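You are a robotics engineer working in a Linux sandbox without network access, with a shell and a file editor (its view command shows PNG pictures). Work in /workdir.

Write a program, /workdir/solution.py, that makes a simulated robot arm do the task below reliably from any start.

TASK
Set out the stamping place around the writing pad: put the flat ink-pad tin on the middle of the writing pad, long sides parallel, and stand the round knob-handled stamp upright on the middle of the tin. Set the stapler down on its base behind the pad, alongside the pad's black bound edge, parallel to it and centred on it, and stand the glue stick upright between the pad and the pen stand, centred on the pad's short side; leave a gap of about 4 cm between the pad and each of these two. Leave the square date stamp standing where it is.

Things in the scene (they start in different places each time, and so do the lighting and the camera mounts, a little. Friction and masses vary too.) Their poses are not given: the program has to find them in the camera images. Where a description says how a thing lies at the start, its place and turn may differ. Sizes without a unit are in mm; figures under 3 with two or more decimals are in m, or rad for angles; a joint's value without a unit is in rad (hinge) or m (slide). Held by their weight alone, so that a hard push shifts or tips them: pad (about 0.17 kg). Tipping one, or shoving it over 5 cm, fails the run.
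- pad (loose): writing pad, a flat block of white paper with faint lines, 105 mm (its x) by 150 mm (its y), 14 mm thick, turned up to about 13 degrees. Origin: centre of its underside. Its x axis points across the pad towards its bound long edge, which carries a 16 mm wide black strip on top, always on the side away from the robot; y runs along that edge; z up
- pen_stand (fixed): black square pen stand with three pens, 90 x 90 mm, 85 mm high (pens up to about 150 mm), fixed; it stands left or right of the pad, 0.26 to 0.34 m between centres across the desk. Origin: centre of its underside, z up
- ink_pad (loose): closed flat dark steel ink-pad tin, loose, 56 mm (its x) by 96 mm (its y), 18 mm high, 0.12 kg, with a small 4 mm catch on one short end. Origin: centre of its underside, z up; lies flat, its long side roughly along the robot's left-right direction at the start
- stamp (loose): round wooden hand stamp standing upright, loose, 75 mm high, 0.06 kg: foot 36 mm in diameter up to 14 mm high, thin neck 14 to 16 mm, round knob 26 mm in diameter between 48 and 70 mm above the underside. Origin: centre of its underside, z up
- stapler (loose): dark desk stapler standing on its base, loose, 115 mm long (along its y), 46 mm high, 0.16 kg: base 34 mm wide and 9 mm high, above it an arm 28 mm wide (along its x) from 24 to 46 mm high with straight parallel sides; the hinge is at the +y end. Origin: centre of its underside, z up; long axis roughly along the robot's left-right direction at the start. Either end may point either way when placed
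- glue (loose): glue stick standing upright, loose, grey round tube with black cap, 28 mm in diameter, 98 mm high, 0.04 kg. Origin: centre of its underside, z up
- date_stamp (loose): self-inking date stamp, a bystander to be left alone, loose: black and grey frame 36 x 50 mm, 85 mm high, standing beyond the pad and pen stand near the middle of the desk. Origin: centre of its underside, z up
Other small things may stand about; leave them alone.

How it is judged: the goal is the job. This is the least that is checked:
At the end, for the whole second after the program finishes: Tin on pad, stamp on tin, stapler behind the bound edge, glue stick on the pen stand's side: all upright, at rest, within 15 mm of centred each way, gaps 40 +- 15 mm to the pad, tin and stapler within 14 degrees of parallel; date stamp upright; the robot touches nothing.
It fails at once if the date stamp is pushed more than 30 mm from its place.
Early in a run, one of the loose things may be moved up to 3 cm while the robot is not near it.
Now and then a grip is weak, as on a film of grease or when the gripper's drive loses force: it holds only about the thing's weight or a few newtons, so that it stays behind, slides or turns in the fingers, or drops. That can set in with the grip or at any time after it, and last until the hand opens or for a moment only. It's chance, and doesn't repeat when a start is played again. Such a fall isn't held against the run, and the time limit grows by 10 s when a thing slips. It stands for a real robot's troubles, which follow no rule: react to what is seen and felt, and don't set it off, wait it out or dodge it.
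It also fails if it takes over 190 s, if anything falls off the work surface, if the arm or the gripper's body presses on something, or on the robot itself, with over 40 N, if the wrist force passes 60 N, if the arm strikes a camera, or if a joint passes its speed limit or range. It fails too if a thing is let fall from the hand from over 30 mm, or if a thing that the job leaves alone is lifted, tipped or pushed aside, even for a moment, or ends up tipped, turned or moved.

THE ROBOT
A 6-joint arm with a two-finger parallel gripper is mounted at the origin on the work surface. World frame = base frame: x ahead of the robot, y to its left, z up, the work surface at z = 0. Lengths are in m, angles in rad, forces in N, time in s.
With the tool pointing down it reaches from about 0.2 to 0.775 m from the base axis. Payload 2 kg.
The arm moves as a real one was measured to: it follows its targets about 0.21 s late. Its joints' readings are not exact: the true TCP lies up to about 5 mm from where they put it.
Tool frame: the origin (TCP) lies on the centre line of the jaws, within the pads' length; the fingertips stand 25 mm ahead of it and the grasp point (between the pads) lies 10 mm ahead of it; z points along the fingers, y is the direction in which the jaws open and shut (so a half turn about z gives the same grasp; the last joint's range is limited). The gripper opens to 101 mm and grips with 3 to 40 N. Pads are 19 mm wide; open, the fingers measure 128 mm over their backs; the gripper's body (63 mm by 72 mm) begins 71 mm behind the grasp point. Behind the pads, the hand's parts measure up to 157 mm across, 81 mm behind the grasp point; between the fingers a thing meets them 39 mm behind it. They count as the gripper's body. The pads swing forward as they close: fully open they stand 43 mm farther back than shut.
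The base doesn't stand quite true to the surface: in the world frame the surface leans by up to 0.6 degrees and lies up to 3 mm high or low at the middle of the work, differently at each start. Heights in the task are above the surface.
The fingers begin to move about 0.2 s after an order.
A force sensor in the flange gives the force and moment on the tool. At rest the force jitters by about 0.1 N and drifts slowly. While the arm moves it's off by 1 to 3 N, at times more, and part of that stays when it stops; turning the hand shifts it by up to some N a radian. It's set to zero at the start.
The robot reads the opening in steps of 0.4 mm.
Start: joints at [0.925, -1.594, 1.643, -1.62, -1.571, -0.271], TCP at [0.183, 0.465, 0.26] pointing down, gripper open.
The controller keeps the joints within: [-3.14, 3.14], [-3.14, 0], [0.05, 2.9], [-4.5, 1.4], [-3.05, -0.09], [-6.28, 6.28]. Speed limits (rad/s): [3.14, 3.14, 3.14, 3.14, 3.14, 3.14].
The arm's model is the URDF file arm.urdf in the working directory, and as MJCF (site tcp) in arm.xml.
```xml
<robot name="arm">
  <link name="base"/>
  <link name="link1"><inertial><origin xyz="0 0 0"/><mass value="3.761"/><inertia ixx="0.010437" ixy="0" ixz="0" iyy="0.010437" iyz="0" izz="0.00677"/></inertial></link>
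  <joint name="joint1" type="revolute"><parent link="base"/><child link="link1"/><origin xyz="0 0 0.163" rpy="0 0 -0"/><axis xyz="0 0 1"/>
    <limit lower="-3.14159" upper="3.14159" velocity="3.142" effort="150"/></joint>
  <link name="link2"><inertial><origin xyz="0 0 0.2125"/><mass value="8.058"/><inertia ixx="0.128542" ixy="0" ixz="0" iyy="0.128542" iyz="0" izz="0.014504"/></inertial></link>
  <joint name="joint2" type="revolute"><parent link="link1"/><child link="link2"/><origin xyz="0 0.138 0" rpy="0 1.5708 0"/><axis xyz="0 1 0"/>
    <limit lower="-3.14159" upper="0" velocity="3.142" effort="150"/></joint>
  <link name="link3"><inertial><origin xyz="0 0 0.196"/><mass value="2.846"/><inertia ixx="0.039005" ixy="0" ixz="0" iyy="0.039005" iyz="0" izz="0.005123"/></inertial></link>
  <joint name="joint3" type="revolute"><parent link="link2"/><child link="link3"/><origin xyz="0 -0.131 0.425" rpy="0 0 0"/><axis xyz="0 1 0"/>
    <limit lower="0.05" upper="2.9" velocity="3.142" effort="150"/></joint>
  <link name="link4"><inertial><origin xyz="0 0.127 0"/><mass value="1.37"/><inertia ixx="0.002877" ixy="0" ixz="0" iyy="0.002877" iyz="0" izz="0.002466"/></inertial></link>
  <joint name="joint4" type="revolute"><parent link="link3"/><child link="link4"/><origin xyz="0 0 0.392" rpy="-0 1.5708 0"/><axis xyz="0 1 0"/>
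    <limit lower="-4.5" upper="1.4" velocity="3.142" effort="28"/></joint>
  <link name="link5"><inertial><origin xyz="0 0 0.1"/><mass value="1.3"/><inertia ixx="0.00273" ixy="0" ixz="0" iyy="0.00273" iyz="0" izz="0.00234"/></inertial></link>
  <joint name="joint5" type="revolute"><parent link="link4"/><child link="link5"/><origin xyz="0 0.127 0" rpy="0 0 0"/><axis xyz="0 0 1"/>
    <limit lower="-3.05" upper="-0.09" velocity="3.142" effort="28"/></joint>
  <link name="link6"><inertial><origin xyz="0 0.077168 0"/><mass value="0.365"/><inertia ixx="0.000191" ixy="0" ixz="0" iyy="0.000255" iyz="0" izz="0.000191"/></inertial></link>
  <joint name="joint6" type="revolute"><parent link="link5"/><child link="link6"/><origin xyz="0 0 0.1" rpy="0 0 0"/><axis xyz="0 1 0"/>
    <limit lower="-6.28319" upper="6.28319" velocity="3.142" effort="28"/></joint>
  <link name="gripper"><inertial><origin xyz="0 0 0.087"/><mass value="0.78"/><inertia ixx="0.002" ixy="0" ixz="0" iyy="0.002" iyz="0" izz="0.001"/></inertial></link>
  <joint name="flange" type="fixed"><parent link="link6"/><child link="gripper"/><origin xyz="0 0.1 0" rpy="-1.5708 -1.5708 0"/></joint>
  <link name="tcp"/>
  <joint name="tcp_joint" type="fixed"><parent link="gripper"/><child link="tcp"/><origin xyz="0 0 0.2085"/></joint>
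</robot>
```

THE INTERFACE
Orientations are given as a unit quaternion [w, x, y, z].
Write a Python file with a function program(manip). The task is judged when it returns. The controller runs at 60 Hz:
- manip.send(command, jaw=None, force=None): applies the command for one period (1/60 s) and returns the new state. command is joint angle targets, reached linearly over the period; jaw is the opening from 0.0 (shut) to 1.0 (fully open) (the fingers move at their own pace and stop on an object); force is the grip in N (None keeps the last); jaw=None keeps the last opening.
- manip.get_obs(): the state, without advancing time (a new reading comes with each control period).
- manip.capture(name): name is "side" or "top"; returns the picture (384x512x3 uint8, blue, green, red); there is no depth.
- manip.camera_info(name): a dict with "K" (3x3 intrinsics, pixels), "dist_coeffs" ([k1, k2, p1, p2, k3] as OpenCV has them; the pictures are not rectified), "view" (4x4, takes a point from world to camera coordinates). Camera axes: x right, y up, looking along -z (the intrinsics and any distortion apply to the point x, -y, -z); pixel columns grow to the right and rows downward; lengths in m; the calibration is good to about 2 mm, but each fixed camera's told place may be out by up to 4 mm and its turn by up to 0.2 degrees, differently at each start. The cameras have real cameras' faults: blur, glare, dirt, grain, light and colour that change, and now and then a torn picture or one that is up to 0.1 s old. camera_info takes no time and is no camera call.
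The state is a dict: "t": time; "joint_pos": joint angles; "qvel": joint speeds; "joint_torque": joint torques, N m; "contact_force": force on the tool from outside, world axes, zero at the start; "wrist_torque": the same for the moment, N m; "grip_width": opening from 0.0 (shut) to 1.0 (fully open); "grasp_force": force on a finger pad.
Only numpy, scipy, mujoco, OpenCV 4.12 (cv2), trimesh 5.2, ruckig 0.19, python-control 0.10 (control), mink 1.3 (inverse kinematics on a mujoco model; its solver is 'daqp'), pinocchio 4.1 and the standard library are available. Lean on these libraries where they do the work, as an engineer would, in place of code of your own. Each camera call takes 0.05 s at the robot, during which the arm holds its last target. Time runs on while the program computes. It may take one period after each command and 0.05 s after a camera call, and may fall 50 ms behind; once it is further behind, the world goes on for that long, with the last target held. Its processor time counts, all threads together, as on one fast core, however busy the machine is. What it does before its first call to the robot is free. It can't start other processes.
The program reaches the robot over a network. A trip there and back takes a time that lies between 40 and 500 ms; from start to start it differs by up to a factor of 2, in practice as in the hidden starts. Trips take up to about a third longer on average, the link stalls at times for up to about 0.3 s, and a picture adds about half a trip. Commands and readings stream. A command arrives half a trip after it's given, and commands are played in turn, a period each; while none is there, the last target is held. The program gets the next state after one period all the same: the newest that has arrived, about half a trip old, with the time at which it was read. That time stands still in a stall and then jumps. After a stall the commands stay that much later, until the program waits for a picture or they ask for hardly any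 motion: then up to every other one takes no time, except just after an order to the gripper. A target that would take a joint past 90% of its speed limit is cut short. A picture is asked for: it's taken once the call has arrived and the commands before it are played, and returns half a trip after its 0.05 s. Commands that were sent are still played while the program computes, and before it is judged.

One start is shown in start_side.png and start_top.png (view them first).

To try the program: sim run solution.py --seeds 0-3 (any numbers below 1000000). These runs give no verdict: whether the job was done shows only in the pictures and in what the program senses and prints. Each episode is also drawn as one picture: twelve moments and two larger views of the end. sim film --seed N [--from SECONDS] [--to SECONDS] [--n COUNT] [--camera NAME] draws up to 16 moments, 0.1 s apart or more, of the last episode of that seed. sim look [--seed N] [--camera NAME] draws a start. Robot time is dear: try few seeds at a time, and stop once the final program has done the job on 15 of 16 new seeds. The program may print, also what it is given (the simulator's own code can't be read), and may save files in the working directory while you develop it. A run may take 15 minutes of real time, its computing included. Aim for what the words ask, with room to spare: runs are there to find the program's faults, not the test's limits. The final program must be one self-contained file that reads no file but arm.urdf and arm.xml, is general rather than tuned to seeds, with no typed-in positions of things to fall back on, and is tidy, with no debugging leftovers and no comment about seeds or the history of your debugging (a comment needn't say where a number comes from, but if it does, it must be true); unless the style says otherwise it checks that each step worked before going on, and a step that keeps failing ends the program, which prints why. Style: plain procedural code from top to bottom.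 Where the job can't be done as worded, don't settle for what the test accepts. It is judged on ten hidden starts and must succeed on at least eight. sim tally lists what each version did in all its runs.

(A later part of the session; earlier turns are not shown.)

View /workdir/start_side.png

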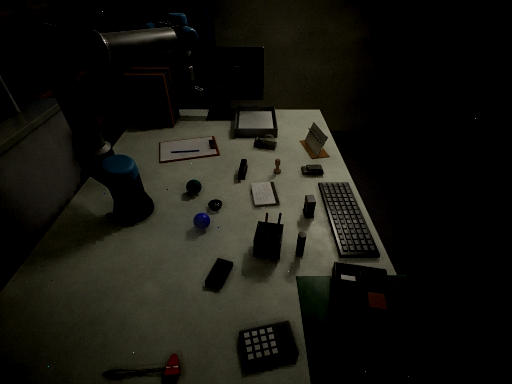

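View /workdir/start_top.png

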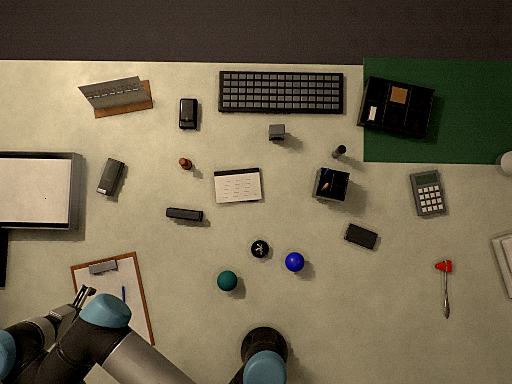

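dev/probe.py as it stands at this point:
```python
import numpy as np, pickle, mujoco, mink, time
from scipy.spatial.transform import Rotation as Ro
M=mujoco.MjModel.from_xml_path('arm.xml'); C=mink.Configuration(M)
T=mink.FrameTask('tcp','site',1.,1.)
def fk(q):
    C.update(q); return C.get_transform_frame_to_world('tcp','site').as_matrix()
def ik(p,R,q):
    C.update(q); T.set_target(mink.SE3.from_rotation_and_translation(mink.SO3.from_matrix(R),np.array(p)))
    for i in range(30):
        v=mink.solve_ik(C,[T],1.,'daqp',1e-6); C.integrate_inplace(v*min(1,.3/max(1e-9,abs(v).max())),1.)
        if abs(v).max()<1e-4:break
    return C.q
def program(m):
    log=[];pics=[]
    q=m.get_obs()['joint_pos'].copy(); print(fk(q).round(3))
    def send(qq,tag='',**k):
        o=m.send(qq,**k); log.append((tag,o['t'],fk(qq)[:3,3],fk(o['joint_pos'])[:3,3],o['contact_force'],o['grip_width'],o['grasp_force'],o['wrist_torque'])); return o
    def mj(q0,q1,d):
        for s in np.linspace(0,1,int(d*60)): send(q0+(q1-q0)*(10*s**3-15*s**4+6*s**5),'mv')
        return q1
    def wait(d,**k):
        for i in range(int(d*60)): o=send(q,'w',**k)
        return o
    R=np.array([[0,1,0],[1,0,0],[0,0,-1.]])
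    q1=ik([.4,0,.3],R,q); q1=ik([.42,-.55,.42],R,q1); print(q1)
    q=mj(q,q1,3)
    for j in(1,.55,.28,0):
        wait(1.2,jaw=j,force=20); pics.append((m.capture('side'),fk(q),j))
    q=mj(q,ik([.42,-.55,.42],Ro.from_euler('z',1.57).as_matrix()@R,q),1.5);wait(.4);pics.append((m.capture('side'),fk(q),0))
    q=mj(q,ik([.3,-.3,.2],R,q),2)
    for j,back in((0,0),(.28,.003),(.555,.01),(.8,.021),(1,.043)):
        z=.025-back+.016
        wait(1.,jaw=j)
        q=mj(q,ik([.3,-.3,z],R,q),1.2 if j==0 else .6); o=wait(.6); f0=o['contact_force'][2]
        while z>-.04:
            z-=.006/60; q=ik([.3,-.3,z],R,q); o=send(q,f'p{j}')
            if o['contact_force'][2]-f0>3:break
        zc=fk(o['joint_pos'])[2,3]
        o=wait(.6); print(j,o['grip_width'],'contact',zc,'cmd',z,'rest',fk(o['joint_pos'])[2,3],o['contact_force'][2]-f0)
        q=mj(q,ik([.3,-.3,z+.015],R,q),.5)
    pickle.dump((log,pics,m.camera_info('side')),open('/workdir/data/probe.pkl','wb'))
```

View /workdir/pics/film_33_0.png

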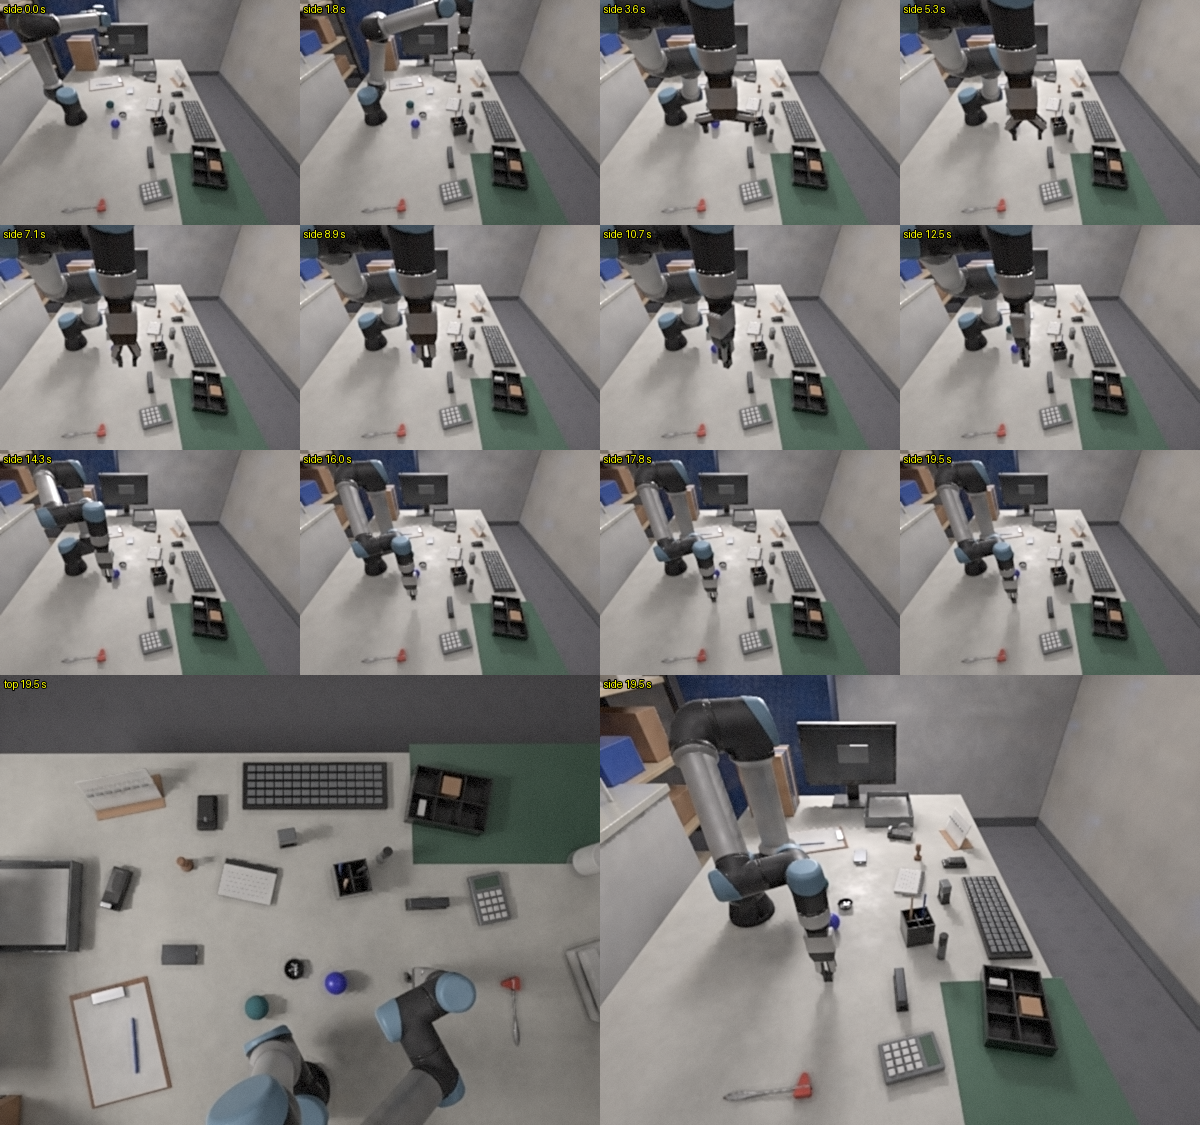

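```bash
cd /workdir; python - <<'E'
s=open('dev/probe.py').read()
s=s.replace("((0,0),(.28,.003),(.555,.01),(.8,.021),(1,.043))","((0,0),(.555,.01),(.8,.021))")
s=s.replace("z=.025-back+.016","z=.025-back+.009").replace("z-=.006/60","z-=.0015/60").replace("f0>3:","f0>2:")
s=s.replace("    pickle.dump((log","        pickle.dump((log").replace(";wait(.4);",";wait(.3);").replace("wait(1.2,","wait(1.,")
open('dev/probe.py','w').write(s)
E
cat > dev/pp.py <<'E'
import pickle,numpy as np,cv2,matplotlib.pyplot as P
log,pics,info=pickle.load(open('data/probe.pkl','rb'))
t=np.array([l[1] for l in log]);f,a=P.subplots(4,1,figsize=(16,12),sharex=True)
a[0].plot(t,[l[2][2] for l in log],t,[l[3][2] for l in log]);a[0].set_ylim(-.01,.04)
a[1].plot(t,[l[4] for l in log]);a[2].plot(t,[l[5] for l in log]);a[3].plot(t,[l[6] for l in log]);P.tight_layout();P.savefig('/tmp/p.png')
out=[]
for im,T,j in pics:
    def pr(p):
        c=info['view']@np.r_[p,1];u=info['K']@np.array([c[0],-c[1],-c[2]]);return u[:2]/u[2]
    u=pr(T[:3,3]).astype(int);o=u-[60,110]
    c=cv2.resize((255*(im[o[1]:o[1]+150,o[0]:o[0]+120]/255.)**.6).astype('uint8'),None,fx=4,fy=4,interpolation=cv2.INTER_CUBIC)
    for z in(.025,.01,-.029,-.071):
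      for y in(-.078,-.04,0,.04,.078):
        v=(pr(T[:3,3]+T[:3,2]*z+np.array([y,0,0]))-o+.5)*4;cv2.circle(c,tuple(v.astype(int)),2,(0,0,255),-1)
    out.append(c)
out.append(out[0]*0)
cv2.imwrite('/tmp/g.png',np.vstack([np.hstack(out[:3]),np.hstack(out[3:])]))
E
sim run dev/probe.py --seeds 0; python dev/pp.py
```

View /tmp/p.png

View /tmp/g.png

```text
seed 0: ran (39.98 s)
  peaks (forces smoothed over 0.04 s; joint_speed as a share of its limit): {'wrist_N': 23.94, 'joint_speed': 0.59}
  printed:
    [[ 0.366  0.931 -0.     0.183]
     [ 0.931 -0.366 -0.     0.465]
     [-0.    -0.    -1.     0.26 ]
     [ 0.     0.     0.     1.   ]]
    [-1.11348968 -0.90568582  0.27522198 -0.94033822 -1.57079962 -2.68428234]
    0 0.0 contact 0.027032334104262534 cmd 0.026325000000000164 rest 0.026877144166135986 21.8402367956364
    0.555 0.5578571428571428 contact 0.017385621242304916 cmd 0.01664999999999979 rest 0.017188030683732675 19.692005685188434
    0.8 0.8014285714285714 contact 0.005628484463822747 cmd 0.004974999999999868 rest 0.005416820201050526 17.693512803149783
seed 0 drawn, picture: /workdir/pics/film_34_0.png
1 run
```

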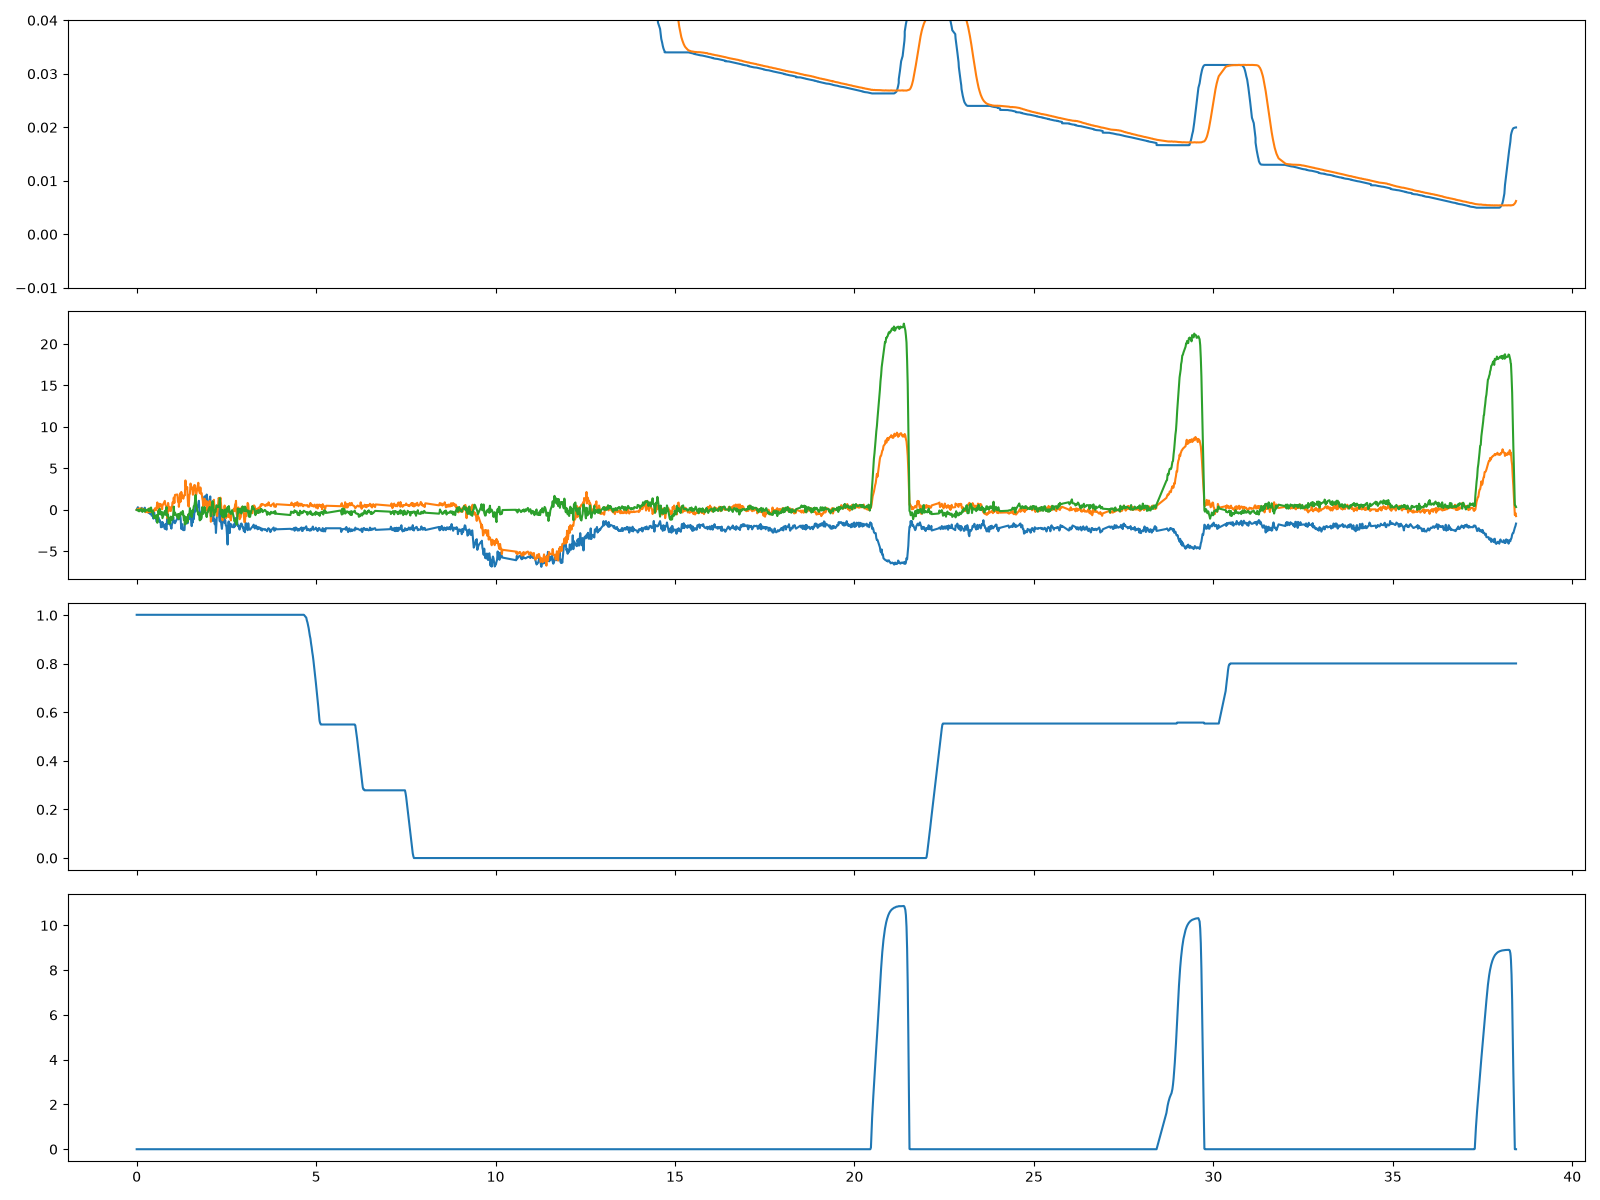

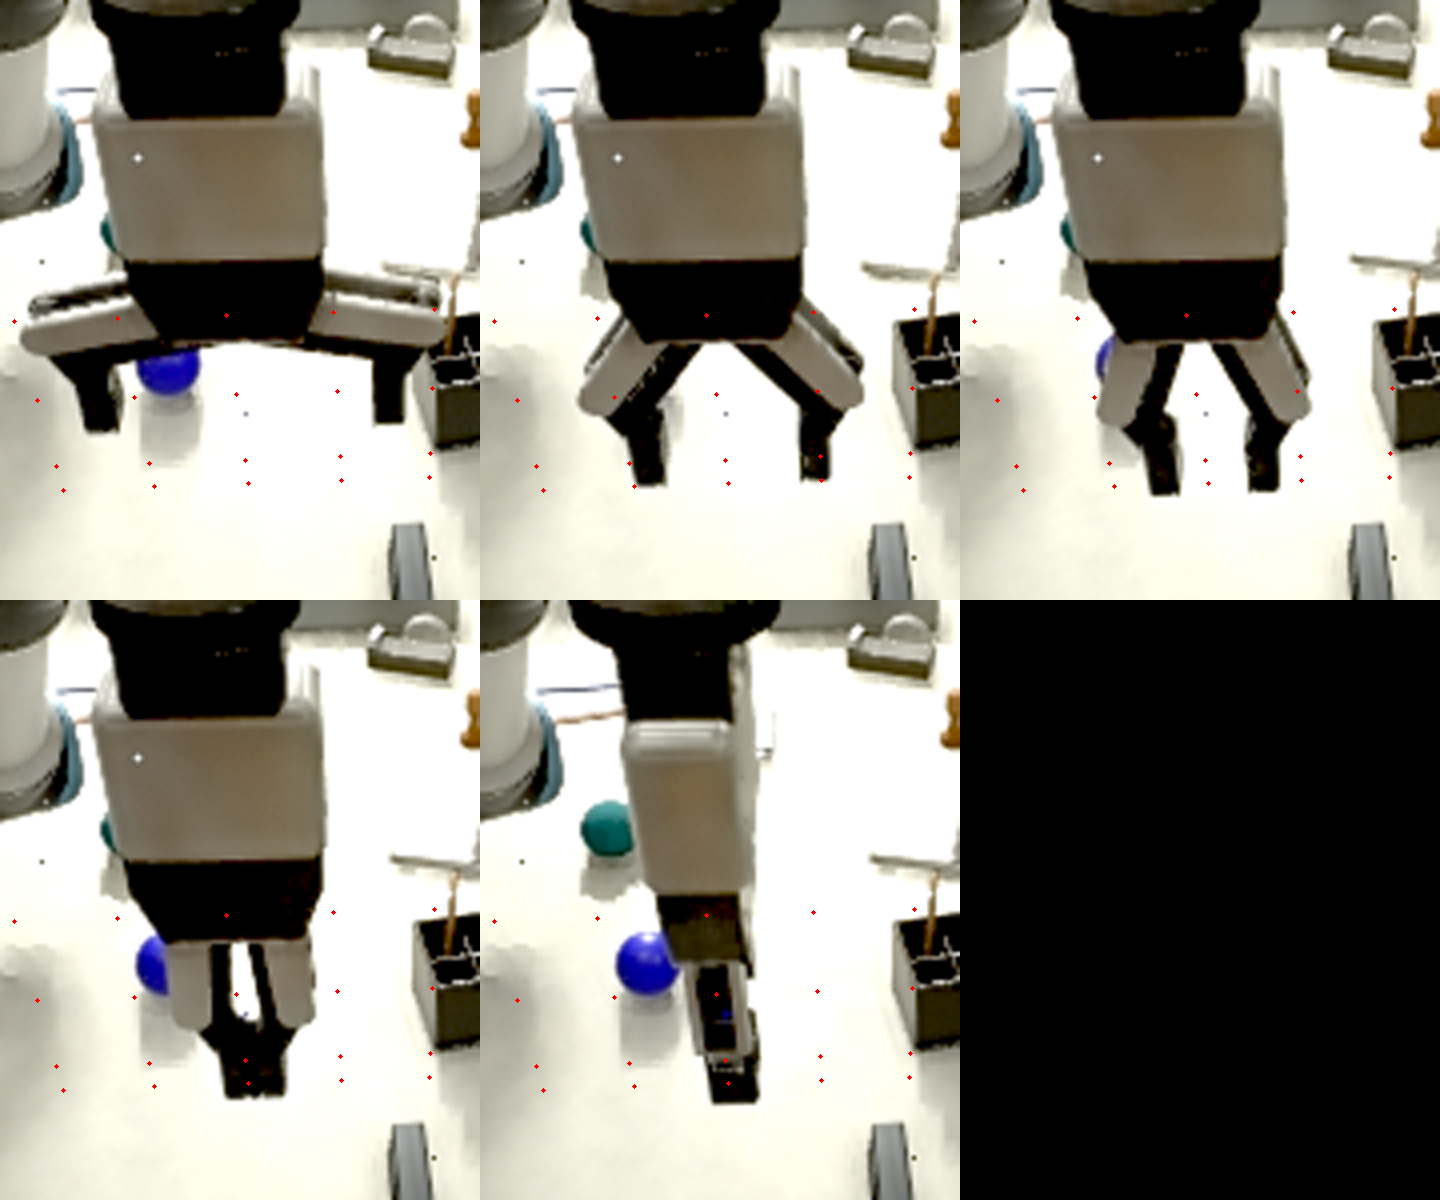

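```bash
cd /workdir; cat > dev/part_head.py <<'E'
"""Set out the stamping place around the writing pad.

The things are found by matching the edges of their 3-D models in both cameras. Then, until all
is in place: choose a thing, grip it, carry it low along a clear route, set it down by touch,
and look again. A thing that slipped is searched for and taken up again, also from lying down.
"""
import itertools

import cv2
import mink
import mujoco
import numpy as np
import ruckig
import trimesh
from scipy.spatial.transform import Rotation

cv2.setNumThreads(1)

E
cat > dev/part_vision.py <<'E'
# ---------------------------------------------------------------- the things

def box(width, length, z0, z1, x=0.0):
    """Corners of a box; sizes in mm."""
    return np.array(list(itertools.product(
        (x - width / 2, x + width / 2), (-length / 2, length / 2), (z0, z1)))) / 1000


def lathe(*rings):
    """Corners of a round body through (radius, height) rings; sizes in mm."""
    angles = np.arange(16) * np.pi / 8
    return np.array([(r * np.cos(a), r * np.sin(a), z) for r, z in rings for a in angles]) / 1000


def make_shape(*parts):
    """Points along the edges of convex parts, with their faces' normals and the parts' planes."""
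    columns, planes = [], []
    for corners in parts:
        mesh = trimesh.convex.convex_hull(corners)
        offsets = np.sum(mesh.face_normals * mesh.triangles_center, axis=1)
        planes.append(np.unique(np.c_[mesh.face_normals, -offsets].round(6), axis=0))
        for faces, ends, angle in zip(mesh.face_adjacency, mesh.face_adjacency_edges,
                                      mesh.face_adjacency_angles):
            if angle < 0.01:
                continue
            a, b = mesh.vertices[ends]
            count = int(np.ceil(np.linalg.norm(b - a) / 0.006))
            for s in (np.arange(count) + 0.5) / count:
                columns.append((a + s * (b - a), (b - a) / count, *mesh.face_normals[faces], angle > 1.0))
    shape = dict(zip(("points", "steps", "normal_a", "normal_b", "sharp"), map(np.array, zip(*columns))))
    shape.update(planes=planes, corners=np.vstack(parts), parts=parts)
    return shape


SHAPES = {
    "pad": make_shape(box(89, 150, 0, 14, x=-8), box(16, 150, 0, 14.5, x=44.5)),
    "pen_stand": make_shape(box(90, 90, 0, 85)),
    "date_stamp": make_shape(box(36, 50, 0, 85)),
    "ink_pad": make_shape(box(56, 96, 0, 18)),
    "stapler": make_shape(box(34, 115, 0, 9), box(28, 110, 24, 46)),
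    "glue": make_shape(lathe((14, 0), (14, 72)), lathe((14, 72), (14, 98))),
    "stamp": make_shape(lathe((18, 0), (18, 14)), lathe((8, 14), (7, 46)),
                        lathe((9, 44), (13, 50), (13, 69), (8, 75))),
}
ROUND = ("glue", "stamp")
LYING_ROLL = {"glue": np.pi / 2, "stamp": np.radians(95), "stapler": np.radians(94)}
START_TURN = {"pad": 16, "pen_stand": 45, "date_stamp": 90, "ink_pad": 48, "stapler": 48, "glue": 0, "stamp": 0}
REACH = (0.22, 0.80)
MIN_MATCH = 0.3


def rot(axis, angle):
    return Rotation.from_euler(axis, angle).as_matrix()


def frame(rotation, position):
    matrix = np.eye(4)
    matrix[:3, :3], matrix[:3, 3] = rotation, position
    return matrix


def apply(matrix, points):
    return points @ matrix[:3, :3].T + matrix[:3, 3]


def make_thing(name, xy, yaw=0.0, floor=0.0, lying=False):
    """A thing at rest at height floor, with its middle over xy. Lying, its top points along yaw."""
    return {"name": name, "xy": np.array(xy, float), "yaw": yaw, "floor": floor, "lying": lying, "match": 0.0}


def pose_of(thing):
    corners = SHAPES[thing["name"]]["corners"]
    rotation = rot("zy", [0, LYING_ROLL[thing["name"]]]) if thing["lying"] else np.eye(3)
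    rotation = rot("z", thing["yaw"]) @ rotation
    middle = rotation[:2, 2] * corners[:, 2].max() / 2
    return frame(rotation, [*(thing["xy"] - middle), thing["floor"] - (corners @ rotation[2]).min()])


def corners_of(thing):
    return apply(pose_of(thing), SHAPES[thing["name"]]["corners"])


# ---------------------------------------------------------------- pictures

ZOOM = 2


def make_camera(info):
    """A pinhole model for the enlarged, undistorted picture."""
    intrinsics = np.array([[ZOOM, 0, (ZOOM - 1) / 2], [0, ZOOM, (ZOOM - 1) / 2], [0, 0, 1]]) @ info["K"]
    maps = cv2.initUndistortRectifyMap(info["K"], info["dist_coeffs"], None, intrinsics,
                                       (512 * ZOOM, 384 * ZOOM), cv2.CV_16SC2)
    return {"P": intrinsics @ np.diag([1, -1, -1]) @ info["view"][:3], "maps": maps,
            "eye": np.linalg.inv(info["view"])[:3, 3], "focal": intrinsics[0, 0], "shift": np.zeros(2)}


def project(camera, points):
    h = points @ camera["P"][:, :3].T + camera["P"][:, 3]
    return h[..., :2] / h[..., 2:] + camera["shift"]


def back_project(camera, pixel, z):
    ray = np.linalg.solve(camera["P"][:, :3], [*(pixel - camera["shift"]), 1])
    return (camera["eye"] + ray * (z - camera["eye"][2]) / ray[2])[:2]


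def make_view(camera, pictures, arm):
    """Edge directions (as doubled angles, of strength up to 1) and the pixels the arm leaves free."""
    picture = np.median(pictures, axis=0) if len(pictures) > 2 else np.mean(pictures, axis=0)
    picture = picture.astype(np.float32)
    level = np.log(picture + np.float32(0.2 * np.percentile(picture[::4, ::4], 75) + 4))
    level = cv2.GaussianBlur(cv2.remap(level, *camera["maps"], cv2.INTER_LINEAR), (0, 0), 0.8)
    gx, gy = cv2.Sobel(level, -1, 1, 0, scale=ZOOM / 8), cv2.Sobel(level, -1, 0, 1, scale=ZOOM / 8)
    xx, xy, yy = (cv2.transform(product, np.ones((1, 3)) / 3) for product in (gx * gx, gx * gy, gy * gy))
    free = np.ones(xx.shape, np.uint8)
    for a, b, radius in arm:
        ends = np.rint(project(camera, np.array([a, b]))).astype(int)
        depth = min(camera["P"][2] @ [*a, 1], camera["P"][2] @ [*b, 1])
        cv2.line(free, ends[0], ends[1], 0, int(2 * radius * camera["focal"] / depth))
    energy = xx + yy
    gain = free / ((np.sqrt(energy) + 1e-4) * np.sqrt(energy + 0.15 ** 2))
    edges = cv2.merge([(xx - yy) * gain, 2 * xy * gain])
    return {"camera": camera, "edges": edges, "free": free, "level": level}


def sample(image, pixels):
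    return cv2.remap(image, np.atleast_3d(pixels).astype(np.float32), None, cv2.INTER_LINEAR)


def hidden_by(thing, points, eye):
    """Which points the thing hides from the eye."""
    inverse = np.linalg.inv(pose_of(thing))
    start, rays = apply(inverse, points), apply(inverse, eye) - apply(inverse, points)
    hidden = np.zeros(len(points), bool)
    for planes in SHAPES[thing["name"]]["planes"]:
        rate = rays @ planes[:, :3].T + 1e-12
        crossing = -(start @ planes[:, :3].T + planes[:, 3] + 0.0004) / rate
        hidden |= np.where(rate < 0, crossing, 0).max(1).clip(0) < np.where(rate > 0, crossing, 1).min(1)
    return hidden


def outline(thing, view, others=()):
    """The edge points of a thing that show in a view, their weights and weighted directions."""
    shape, pose, camera = SHAPES[thing["name"]], pose_of(thing), view["camera"]
    sight = apply(np.linalg.inv(pose), camera["eye"]) - shape["points"]
    facing = sum(np.sum(shape[key] * sight, axis=1) > 0 for key in ("normal_a", "normal_b"))
    weights = (facing == 1) + 0.3 * ((facing == 2) & shape["sharp"])
    keep = weights > 0
    points, steps = apply(pose, shape["points"][keep]), shape["steps"][keep] @ pose[:3, :3].T
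    along = project(camera, points + steps) - project(camera, points)
    weights = weights[keep] * np.linalg.norm(along, axis=1)
    for other in (thing, *others):
        if np.linalg.norm(other["xy"] - thing["xy"]) < 0.3:
            weights = weights * ~hidden_by(other, points, camera["eye"])
    angle = 2 * np.arctan2(along[:, 1], along[:, 0])
    keep = weights > 0
    return points[keep], weights[keep], -(weights * [np.cos(angle), np.sin(angle)]).T[keep]


def offsets(span, step):
    count = int(round(span / step))
    axis = np.arange(-count, count + 1) * step
    return np.stack(np.meshgrid(axis, axis), axis=-1).reshape(-1, 2)


def edge_match(view, pixels, weights, directions):
    """Mean edge strength along each of several placements of an outline, and the share in sight."""
    if len(weights) == 0:
        return np.zeros(len(pixels)), np.zeros(len(pixels))
    total = weights.sum()
    return (np.einsum("pnk,nk->p", sample(view["edges"], pixels), directions) / total,
            sample(view["free"], pixels) @ weights / total)


VIEW_WEIGHT = {"top": 0.65, "side": 0.35}


def fit(thing, views, others, span, step, turns=(0,)):
    """The best matching pose on a grid of shifts and turns (in degrees) about the given one."""
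    shifts = offsets(span, step)
    moves = np.c_[shifts, np.zeros(len(shifts))][:, None]
    if thing["name"] in ROUND and not thing["lying"]:
        turns = (0,)
    outlines = {name: outline(thing, view, others) for name, view in views.items()}
    centre, best = np.array([*thing["xy"], 0]), None
    for turn in np.radians(turns):
        strength = sight = 0
        for name, (points, weights, directions) in outlines.items():
            points = (points - centre) @ rot("z", turn).T + centre
            found, seen = edge_match(views[name], project(views[name]["camera"], points + moves), weights, directions)
            strength, sight = strength + VIEW_WEIGHT[name] * found, sight + VIEW_WEIGHT[name] * seen
        match = strength / np.maximum(sight, 0.3)
        k = np.argmax(match)
        if best is None or match[k] > best["match"]:
            best = dict(thing, xy=thing["xy"] + shifts[k], yaw=thing["yaw"] + turn, match=match[k], sight=sight[k])
    return best


def polish(thing, views, others):
    thing = fit(thing, views, others, 0.006, 0.002, (-5, -2.5, 0, 2.5, 5))
    return fit(thing, views, others, 0.0015, 0.00075, (-1.6, -0.8, 0, 0.8, 1.6))


def candidates(thing, view, tiles, yaws, count):
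    """Likely poses of a thing in the top view, from its outline slid over each tile of the desk."""
    camera, found = view["camera"], []
    height = corners_of(thing)[:, 2].mean()
    edges = cv2.pyrDown(view["edges"])
    margin, slide = 34, 22
    edges = cv2.copyMakeBorder(edges, *[margin + slide] * 4, cv2.BORDER_CONSTANT)
    for tile in tiles:
        anchor = np.rint(project(camera, np.array([*tile, height])) / 2).astype(int)
        window = edges[anchor[1]:anchor[1] + 2 * (margin + slide), anchor[0]:anchor[0] + 2 * (margin + slide)]
        scores = []
        for yaw in yaws:
            points, weights, directions = outline(dict(thing, xy=tile, yaw=yaw), view)
            cells = np.rint(project(camera, points) / 2).astype(int) - anchor + margin
            template = np.zeros((2 * margin, 2 * margin, 2), np.float32)
            np.add.at(template, (cells[:, 1], cells[:, 0]), directions / weights.sum())
            scores.append(cv2.matchTemplate(window, template, cv2.TM_CCORR))
        top = np.max(scores, axis=0)
        for row, col in np.argwhere((top == cv2.dilate(top, np.ones((5, 5)))) & (top > 0.12)):
            xy = back_project(camera, 2 * (anchor + [col - slide, row - slide]), height)
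            if REACH[0] < np.linalg.norm(xy) < REACH[1]:
                found.append(dict(thing, xy=xy, yaw=yaws[np.argmax([s[row, col] for s in scores])], match=top[row, col]))
    chosen = []
    for candidate in sorted(found, key=lambda c: -c["match"]):
        if len(chosen) < count and all(np.linalg.norm(candidate["xy"] - c["xy"]) > 0.012 for c in chosen):
            chosen.append(candidate)
    return chosen


def desk_tiles():
    tiles = offsets(0.78, 0.13) + [0.03, 0]
    return tiles[(tiles[:, 0] > 0.25) & (np.linalg.norm(tiles, axis=1) < REACH[1] + 0.03)]


def covers(thing, xy, margin=0.0):
    hull = cv2.convexHull(corners_of(thing)[:, :2].astype(np.float32))
    return cv2.pointPolygonTest(hull, tuple(map(float, xy)), True) > -margin


def align_side_camera(views, things, span):
    """Shift the side camera's picture so that it agrees with the top camera about the things."""
    view = views["side"]
    shifts, total = offsets(span, 0.5), 0
    for thing in things:
        points, weights, directions = outline(thing, view, [t for t in things if t is not thing])
        total = total + edge_match(view, project(view["camera"], points) + shifts[:, None], weights, directions)[0]
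    view["camera"]["shift"] += shifts[np.argmax(total)]


def plausible(thing, things):
    """Whether a find fits what the task says about the layout."""
    if any(covers(other, thing["xy"], 0.012) for other in things.values()):
        return False
    if thing["name"] == "pen_stand":
        return 0.22 < abs(thing["xy"][1] - things["pad"]["xy"][1]) < 0.38
    if thing["name"] == "date_stamp":
        return thing["xy"][0] > things["pad"]["xy"][0] and abs(thing["xy"][1]) < 0.2
    return True


def survey(views, dbg=None):
    """Find all the things at the start. Returns None if one of them doesn't show well enough."""
    things = {}
    for name, turn in START_TURN.items():
        aligned = "pen_stand" in things
        used = views if aligned else {"top": views["top"]}
        yaws = np.radians(np.linspace(-turn, turn, turn // 4 + 1))
        finds = candidates(make_thing(name, (0, 0)), views["top"], desk_tiles(), yaws, 40)
        finds = [polish(find, used, things.values()) for find in [f for f in finds if plausible(f, things)][:14]]
        if dbg is not None: dbg[name]=finds
        best = max(finds, key=lambda find: find["match"], default=None)
        if best is None or best["match"] < MIN_MATCH*0:
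            print(f"can't make out the {name}")
            return None
        things[name] = best
        if name == "pen_stand":
            align_side_camera(views, list(things.values()), 7)
    align_side_camera(views, list(things.values()), 2)
    return things

E
cat > dev/tv.py <<'E'
import sys,pickle,time,glob
exec(open('dev/part_head.py').read()+open('dev/part_vision.py').read())
def draw(views,things,path):
    out=[]
    for n,v in views.items():
        im=np.exp(v['level']);im=(255*np.clip((im-im.min())/(np.percentile(im,97)-im.min()),0,1)**.6).astype('uint8')
        im=cv2.resize(im,None,fx=2,fy=2,interpolation=cv2.INTER_CUBIC)
        for t in things.values():
            p,w,d=outline(t,v,[o for o in things.values() if o is not t])
            for u in project(v['camera'],p): cv2.circle(im,tuple(np.rint(u*2+.5).astype(int)),1,(0,0,255) if t['name']!='stamp' else (255,0,0),-1)
        out.append(im[400:1200,340:1720] if n=='top' else im[480:1280,720:1360])
    cv2.imwrite(path,np.hstack(out))
def run(f):
    d=pickle.load(open(f,'rb'));t0=time.process_time()
    views={c:make_view(make_camera(d['info'][c]),d[c],[]) for c in('top','side')};t1=time.process_time()
    dbg={};th=survey(views,dbg);t2=time.process_time()
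    s=f[-7:-4]+f' {t1-t0:.2f} {t2-t1:.1f} '
    for n,t in (th or {}).items():
        sec=max([x['match'] for x in dbg[n] if np.linalg.norm(x['xy']-t['xy'])>.02]+[0])
        s+=f"| {n[:5]} {t['match']:.2f}/{sec:.2f}{'!' if t['match']-sec<.1 else ' '}"
    if th: draw(views,th,f'/tmp/d_{f[-7:-4]}.png'); pickle.dump(th,open(f'/tmp/th_{f[-7:-4]}.pkl','wb'))
    return s+str(views['side']['camera']['shift'])
if __name__=='__main__':
    import multiprocessing as mp
    for r in mp.Pool(4).map(run,sorted(glob.glob('data/s_*.pkl'))): print(r)
E
OMP_NUM_THREADS=1 OPENBLAS_NUM_THREADS=1 python dev/tv.py
```

```text
000 0.16 4.3 | pad 0.68/0.51 | pen_s 0.69/0.37 | date_ 0.72/0.00 | ink_p 0.63/0.47 | stapl 0.77/0.48 | glue 0.72/0.43 | stamp 0.66/0.33 [-2.  1.]
001 0.08 4.3 | pad 0.79/0.52 | pen_s 0.71/0.40 | date_ 0.74/0.26 | ink_p 0.83/0.49 | stapl 0.58/0.44 | glue 0.69/0.39 | stamp 0.59/0.35 [2.5 4. ]
002 0.14 4.2 | pad 0.74/0.48 | pen_s 0.86/0.39 | date_ 0.71/0.00 | ink_p 0.81/0.50 | stapl 0.62/0.45 | glue 0.69/0.41 | stamp 0.55/0.37 [-1.  0.]
003 0.05 4.3 | pad 0.85/0.47 | pen_s 0.89/0.47 | date_ 0.61/0.39 | ink_p 0.73/0.57 | stapl 0.54/0.43 | glue 0.79/0.40 | stamp 0.54/0.36 [0.5 1.5]
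004 0.15 4.3 | pad 0.81/0.48 | pen_s 0.72/0.42 | date_ 0.68/0.37 | ink_p 0.85/0.52 | stapl 0.63/0.47 | glue 0.69/0.48 | stamp 0.65/0.37 [ 0.  -0.5]
005 0.07 4.4 | pad 0.82/0.50 | pen_s 0.76/0.41 | date_ 0.64/0.32 | ink_p 0.65/0.45 | stapl 0.61/0.40 | glue 0.71/0.37 | stamp 0.57/0.33 [0.  0.5]
006 0.15 4.3 | pad 0.74/0.54 | pen_s 0.71/0.40 | date_ 0.74/0.33 | ink_p 0.74/0.43 | stapl 0.64/0.44 | glue 0.65/0.44 | stamp 0.66/0.31 [ 1.5 -2. ]
007 0.06 4.3 | pad 0.80/0.51 | pen_s 0.86/0.44 | date_ 0.67/0.00 | ink_p 0.55/0.52!| stapl 0.74/0.45 | glue 0.77/0.48 | stamp 0.64/0.36 [-1.  -0.5]
008 0.06 4.4 | pad 0.80/0.51 | pen_s 0.86/0.40 | date_ 0.71/0.36 | ink_p 0.67/0.48 | stapl 0.75/0.43 | glue 0.67/0.39 | stamp 0.68/0.36 [0.  2.5]
009 0.05 4.3 | pad 0.84/0.46 | pen_s 0.79/0.34 | date_ 0.62/0.00 | ink_p 0.78/0.42 | stapl 0.75/0.48 | glue 0.69/0.37 | stamp 0.56/0.33 [-4.  1.]
010 0.06 4.4 | pad 0.82/0.50 | pen_s 0.87/0.44 | date_ 0.71/0.42 | ink_p 0.74/0.50 | stapl 0.63/0.51 | glue 0.70/0.45 | stamp 0.62/0.37 [-0.5 -2.5]
011 0.05 4.2 | pad 0.67/0.44 | pen_s 0.80/0.36 | date_ 0.62/0.40 | ink_p 0.78/0.47 | stapl 0.49/0.47!| glue 0.69/0.37 | stamp 0.63/0.33 [2.5 0. ]
012 0.05 4.5 | pad 0.89/0.48 | pen_s 0.87/0.40 | date_ 0.65/0.26 | ink_p 0.78/0.51 | stapl 0.66/0.48 | glue 0.64/0.39 | stamp 0.61/0.34 [-3.5  0. ]
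013 0.06 4.3 | pad 0.81/0.49 | pen_s 0.84/0.45 | date_ 0.71/0.00 | ink_p 0.79/0.45 | stapl 0.70/0.51 | glue 0.76/0.41 | stamp 0.69/0.30 [-2.5  0.5]
014 0.07 4.4 | pad 0.86/0.49 | pen_s 0.80/0.43 | date_ 0.59/0.37 | ink_p 0.64/0.46 | stapl 0.79/0.52 | glue 0.74/0.39 | stamp 0.56/0.35 [0.5 3. ]
015 0.06 4.3 | pad 0.86/0.47 | pen_s 0.84/0.35 | date_ 0.71/0.29 | ink_p 0.86/0.53 | stapl 0.61/0.53!| glue 0.64/0.42 | stamp 0.66/0.36 [-0.5  2.5]
016 0.06 4.6 | pad 0.90/0.54 | pen_s 0.77/0.43 | date_ 0.68/0.36 | ink_p 0.78/0.45 | stapl 0.63/0.51 | glue 0.77/0.40 | stamp 0.64/0.36 [ 0.5 -0.5]
017 0.06 4.5 | pad 0.76/0.49 | pen_s 0.85/0.40 | date_ 0.69/0.40 | ink_p 0.70/0.42 | stapl 0.75/0.48 | glue 0.68/0.36 | stamp 0.63/0.37 [1.5 1.5]
018 0.05 4.5 | pad 0.81/0.46 | pen_s 0.80/0.41 | date_ 0.57/0.30 | ink_p 0.82/0.43 | stapl 0.66/0.44 | glue 0.72/0.38 | stamp 0.61/0.34 [-0.5 -2. ]
019 0.06 4.5 | pad 0.84/0.48 | pen_s 0.84/0.45 | date_ 0.67/0.33 | ink_p 0.72/0.54 | stapl 0.74/0.41 | glue 0.70/0.39 | stamp 0.65/0.37 [-1.  2.]
020 0.06 4.5 | pad 0.85/0.54 | pen_s 0.79/0.42 | date_ 0.67/0.00 | ink_p 0.72/0.53 | stapl 0.61/0.47 | glue 0.75/0.44 | stamp 0.61/0.36 [0.  1.5]
021 0.05 4.5 | pad 0.81/0.52 | pen_s 0.76/0.39 | date_ 0.73/0.00 | ink_p 0.80/0.51 | stapl 0.77/0.44 | glue 0.67/0.45 | stamp 0.60/0.36 [-2.5  2.5]
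022 0.05 4.5 | pad 0.79/0.54 | pen_s 0.80/0.43 | date_ 0.77/0.35 | ink_p 0.73/0.48 | stapl 0.77/0.42 | glue 0.74/0.45 | stamp 0.66/0.35 [-1.  0.]
023 0.05 4.5 | pad 0.84/0.48 | pen_s 0.70/0.38 | date_ 0.65/0.00 | ink_p 0.66/0.47 | stapl 0.74/0.54 | glue 0.65/0.41 | stamp 0.54/0.37 [-3.  0.]
024 0.05 4.5 | pad 0.88/0.53 | pen_s 0.83/0.40 | date_ 0.70/0.36 | ink_p 0.79/0.50 | stapl 0.75/0.56 | glue 0.75/0.44 | stamp 0.65/0.32 [1. 5.]
025 0.05 4.5 | pad 0.91/0.48 | pen_s 0.80/0.39 | date_ 0.70/0.36 | ink_p 0.67/0.51 | stapl 0.66/0.52 | glue 0.70/0.41 | stamp 0.59/0.34 [ 2.  -1.5]
026 0.06 4.6 | pad 0.84/0.50 | pen_s 0.84/0.00 | date_ 0.58/0.37 | ink_p 0.76/0.45 | stapl 0.69/0.44 | glue 0.60/0.38 | stamp 0.57/0.36 [2.5 2. ]
027 0.06 4.5 | pad 0.85/0.52 | pen_s 0.83/0.41 | date_ 0.71/0.00 | ink_p 0.82/0.47 | stapl 0.56/0.37 | glue 0.63/0.43 | stamp 0.64/0.33 [-3.  0.]
028 0.06 4.4 | pad 0.85/0.54 | pen_s 0.85/0.32 | date_ 0.71/0.00 | ink_p 0.73/0.44 | stapl 0.64/0.44 | glue 0.69/0.47 | stamp 0.71/0.35 [0.5 1. ]
029 0.05 4.5 | pad 0.79/0.52 | pen_s 0.79/0.45 | date_ 0.69/0.40 | ink_p 0.80/0.56 | stapl 0.72/0.46 | glue 0.68/0.42 | stamp 0.63/0.35 [0.  0.5]
030 0.06 4.5 | pad 0.88/0.53 | pen_s 0.70/0.40 | date_ 0.77/0.35 | ink_p 0.69/0.52 | stapl 0.68/0.52 | glue 0.74/0.49 | stamp 0.70/0.34 [1.5 1. ]
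031 0.06 4.5 | pad 0.86/0.45 | pen_s 0.79/0.46 | date_ 0.49/0.00 | ink_p 0.75/0.42 | stapl 0.62/0.37 | glue 0.57/0.40 | stamp 0.47/0.33 [-5.5  2. ]
```

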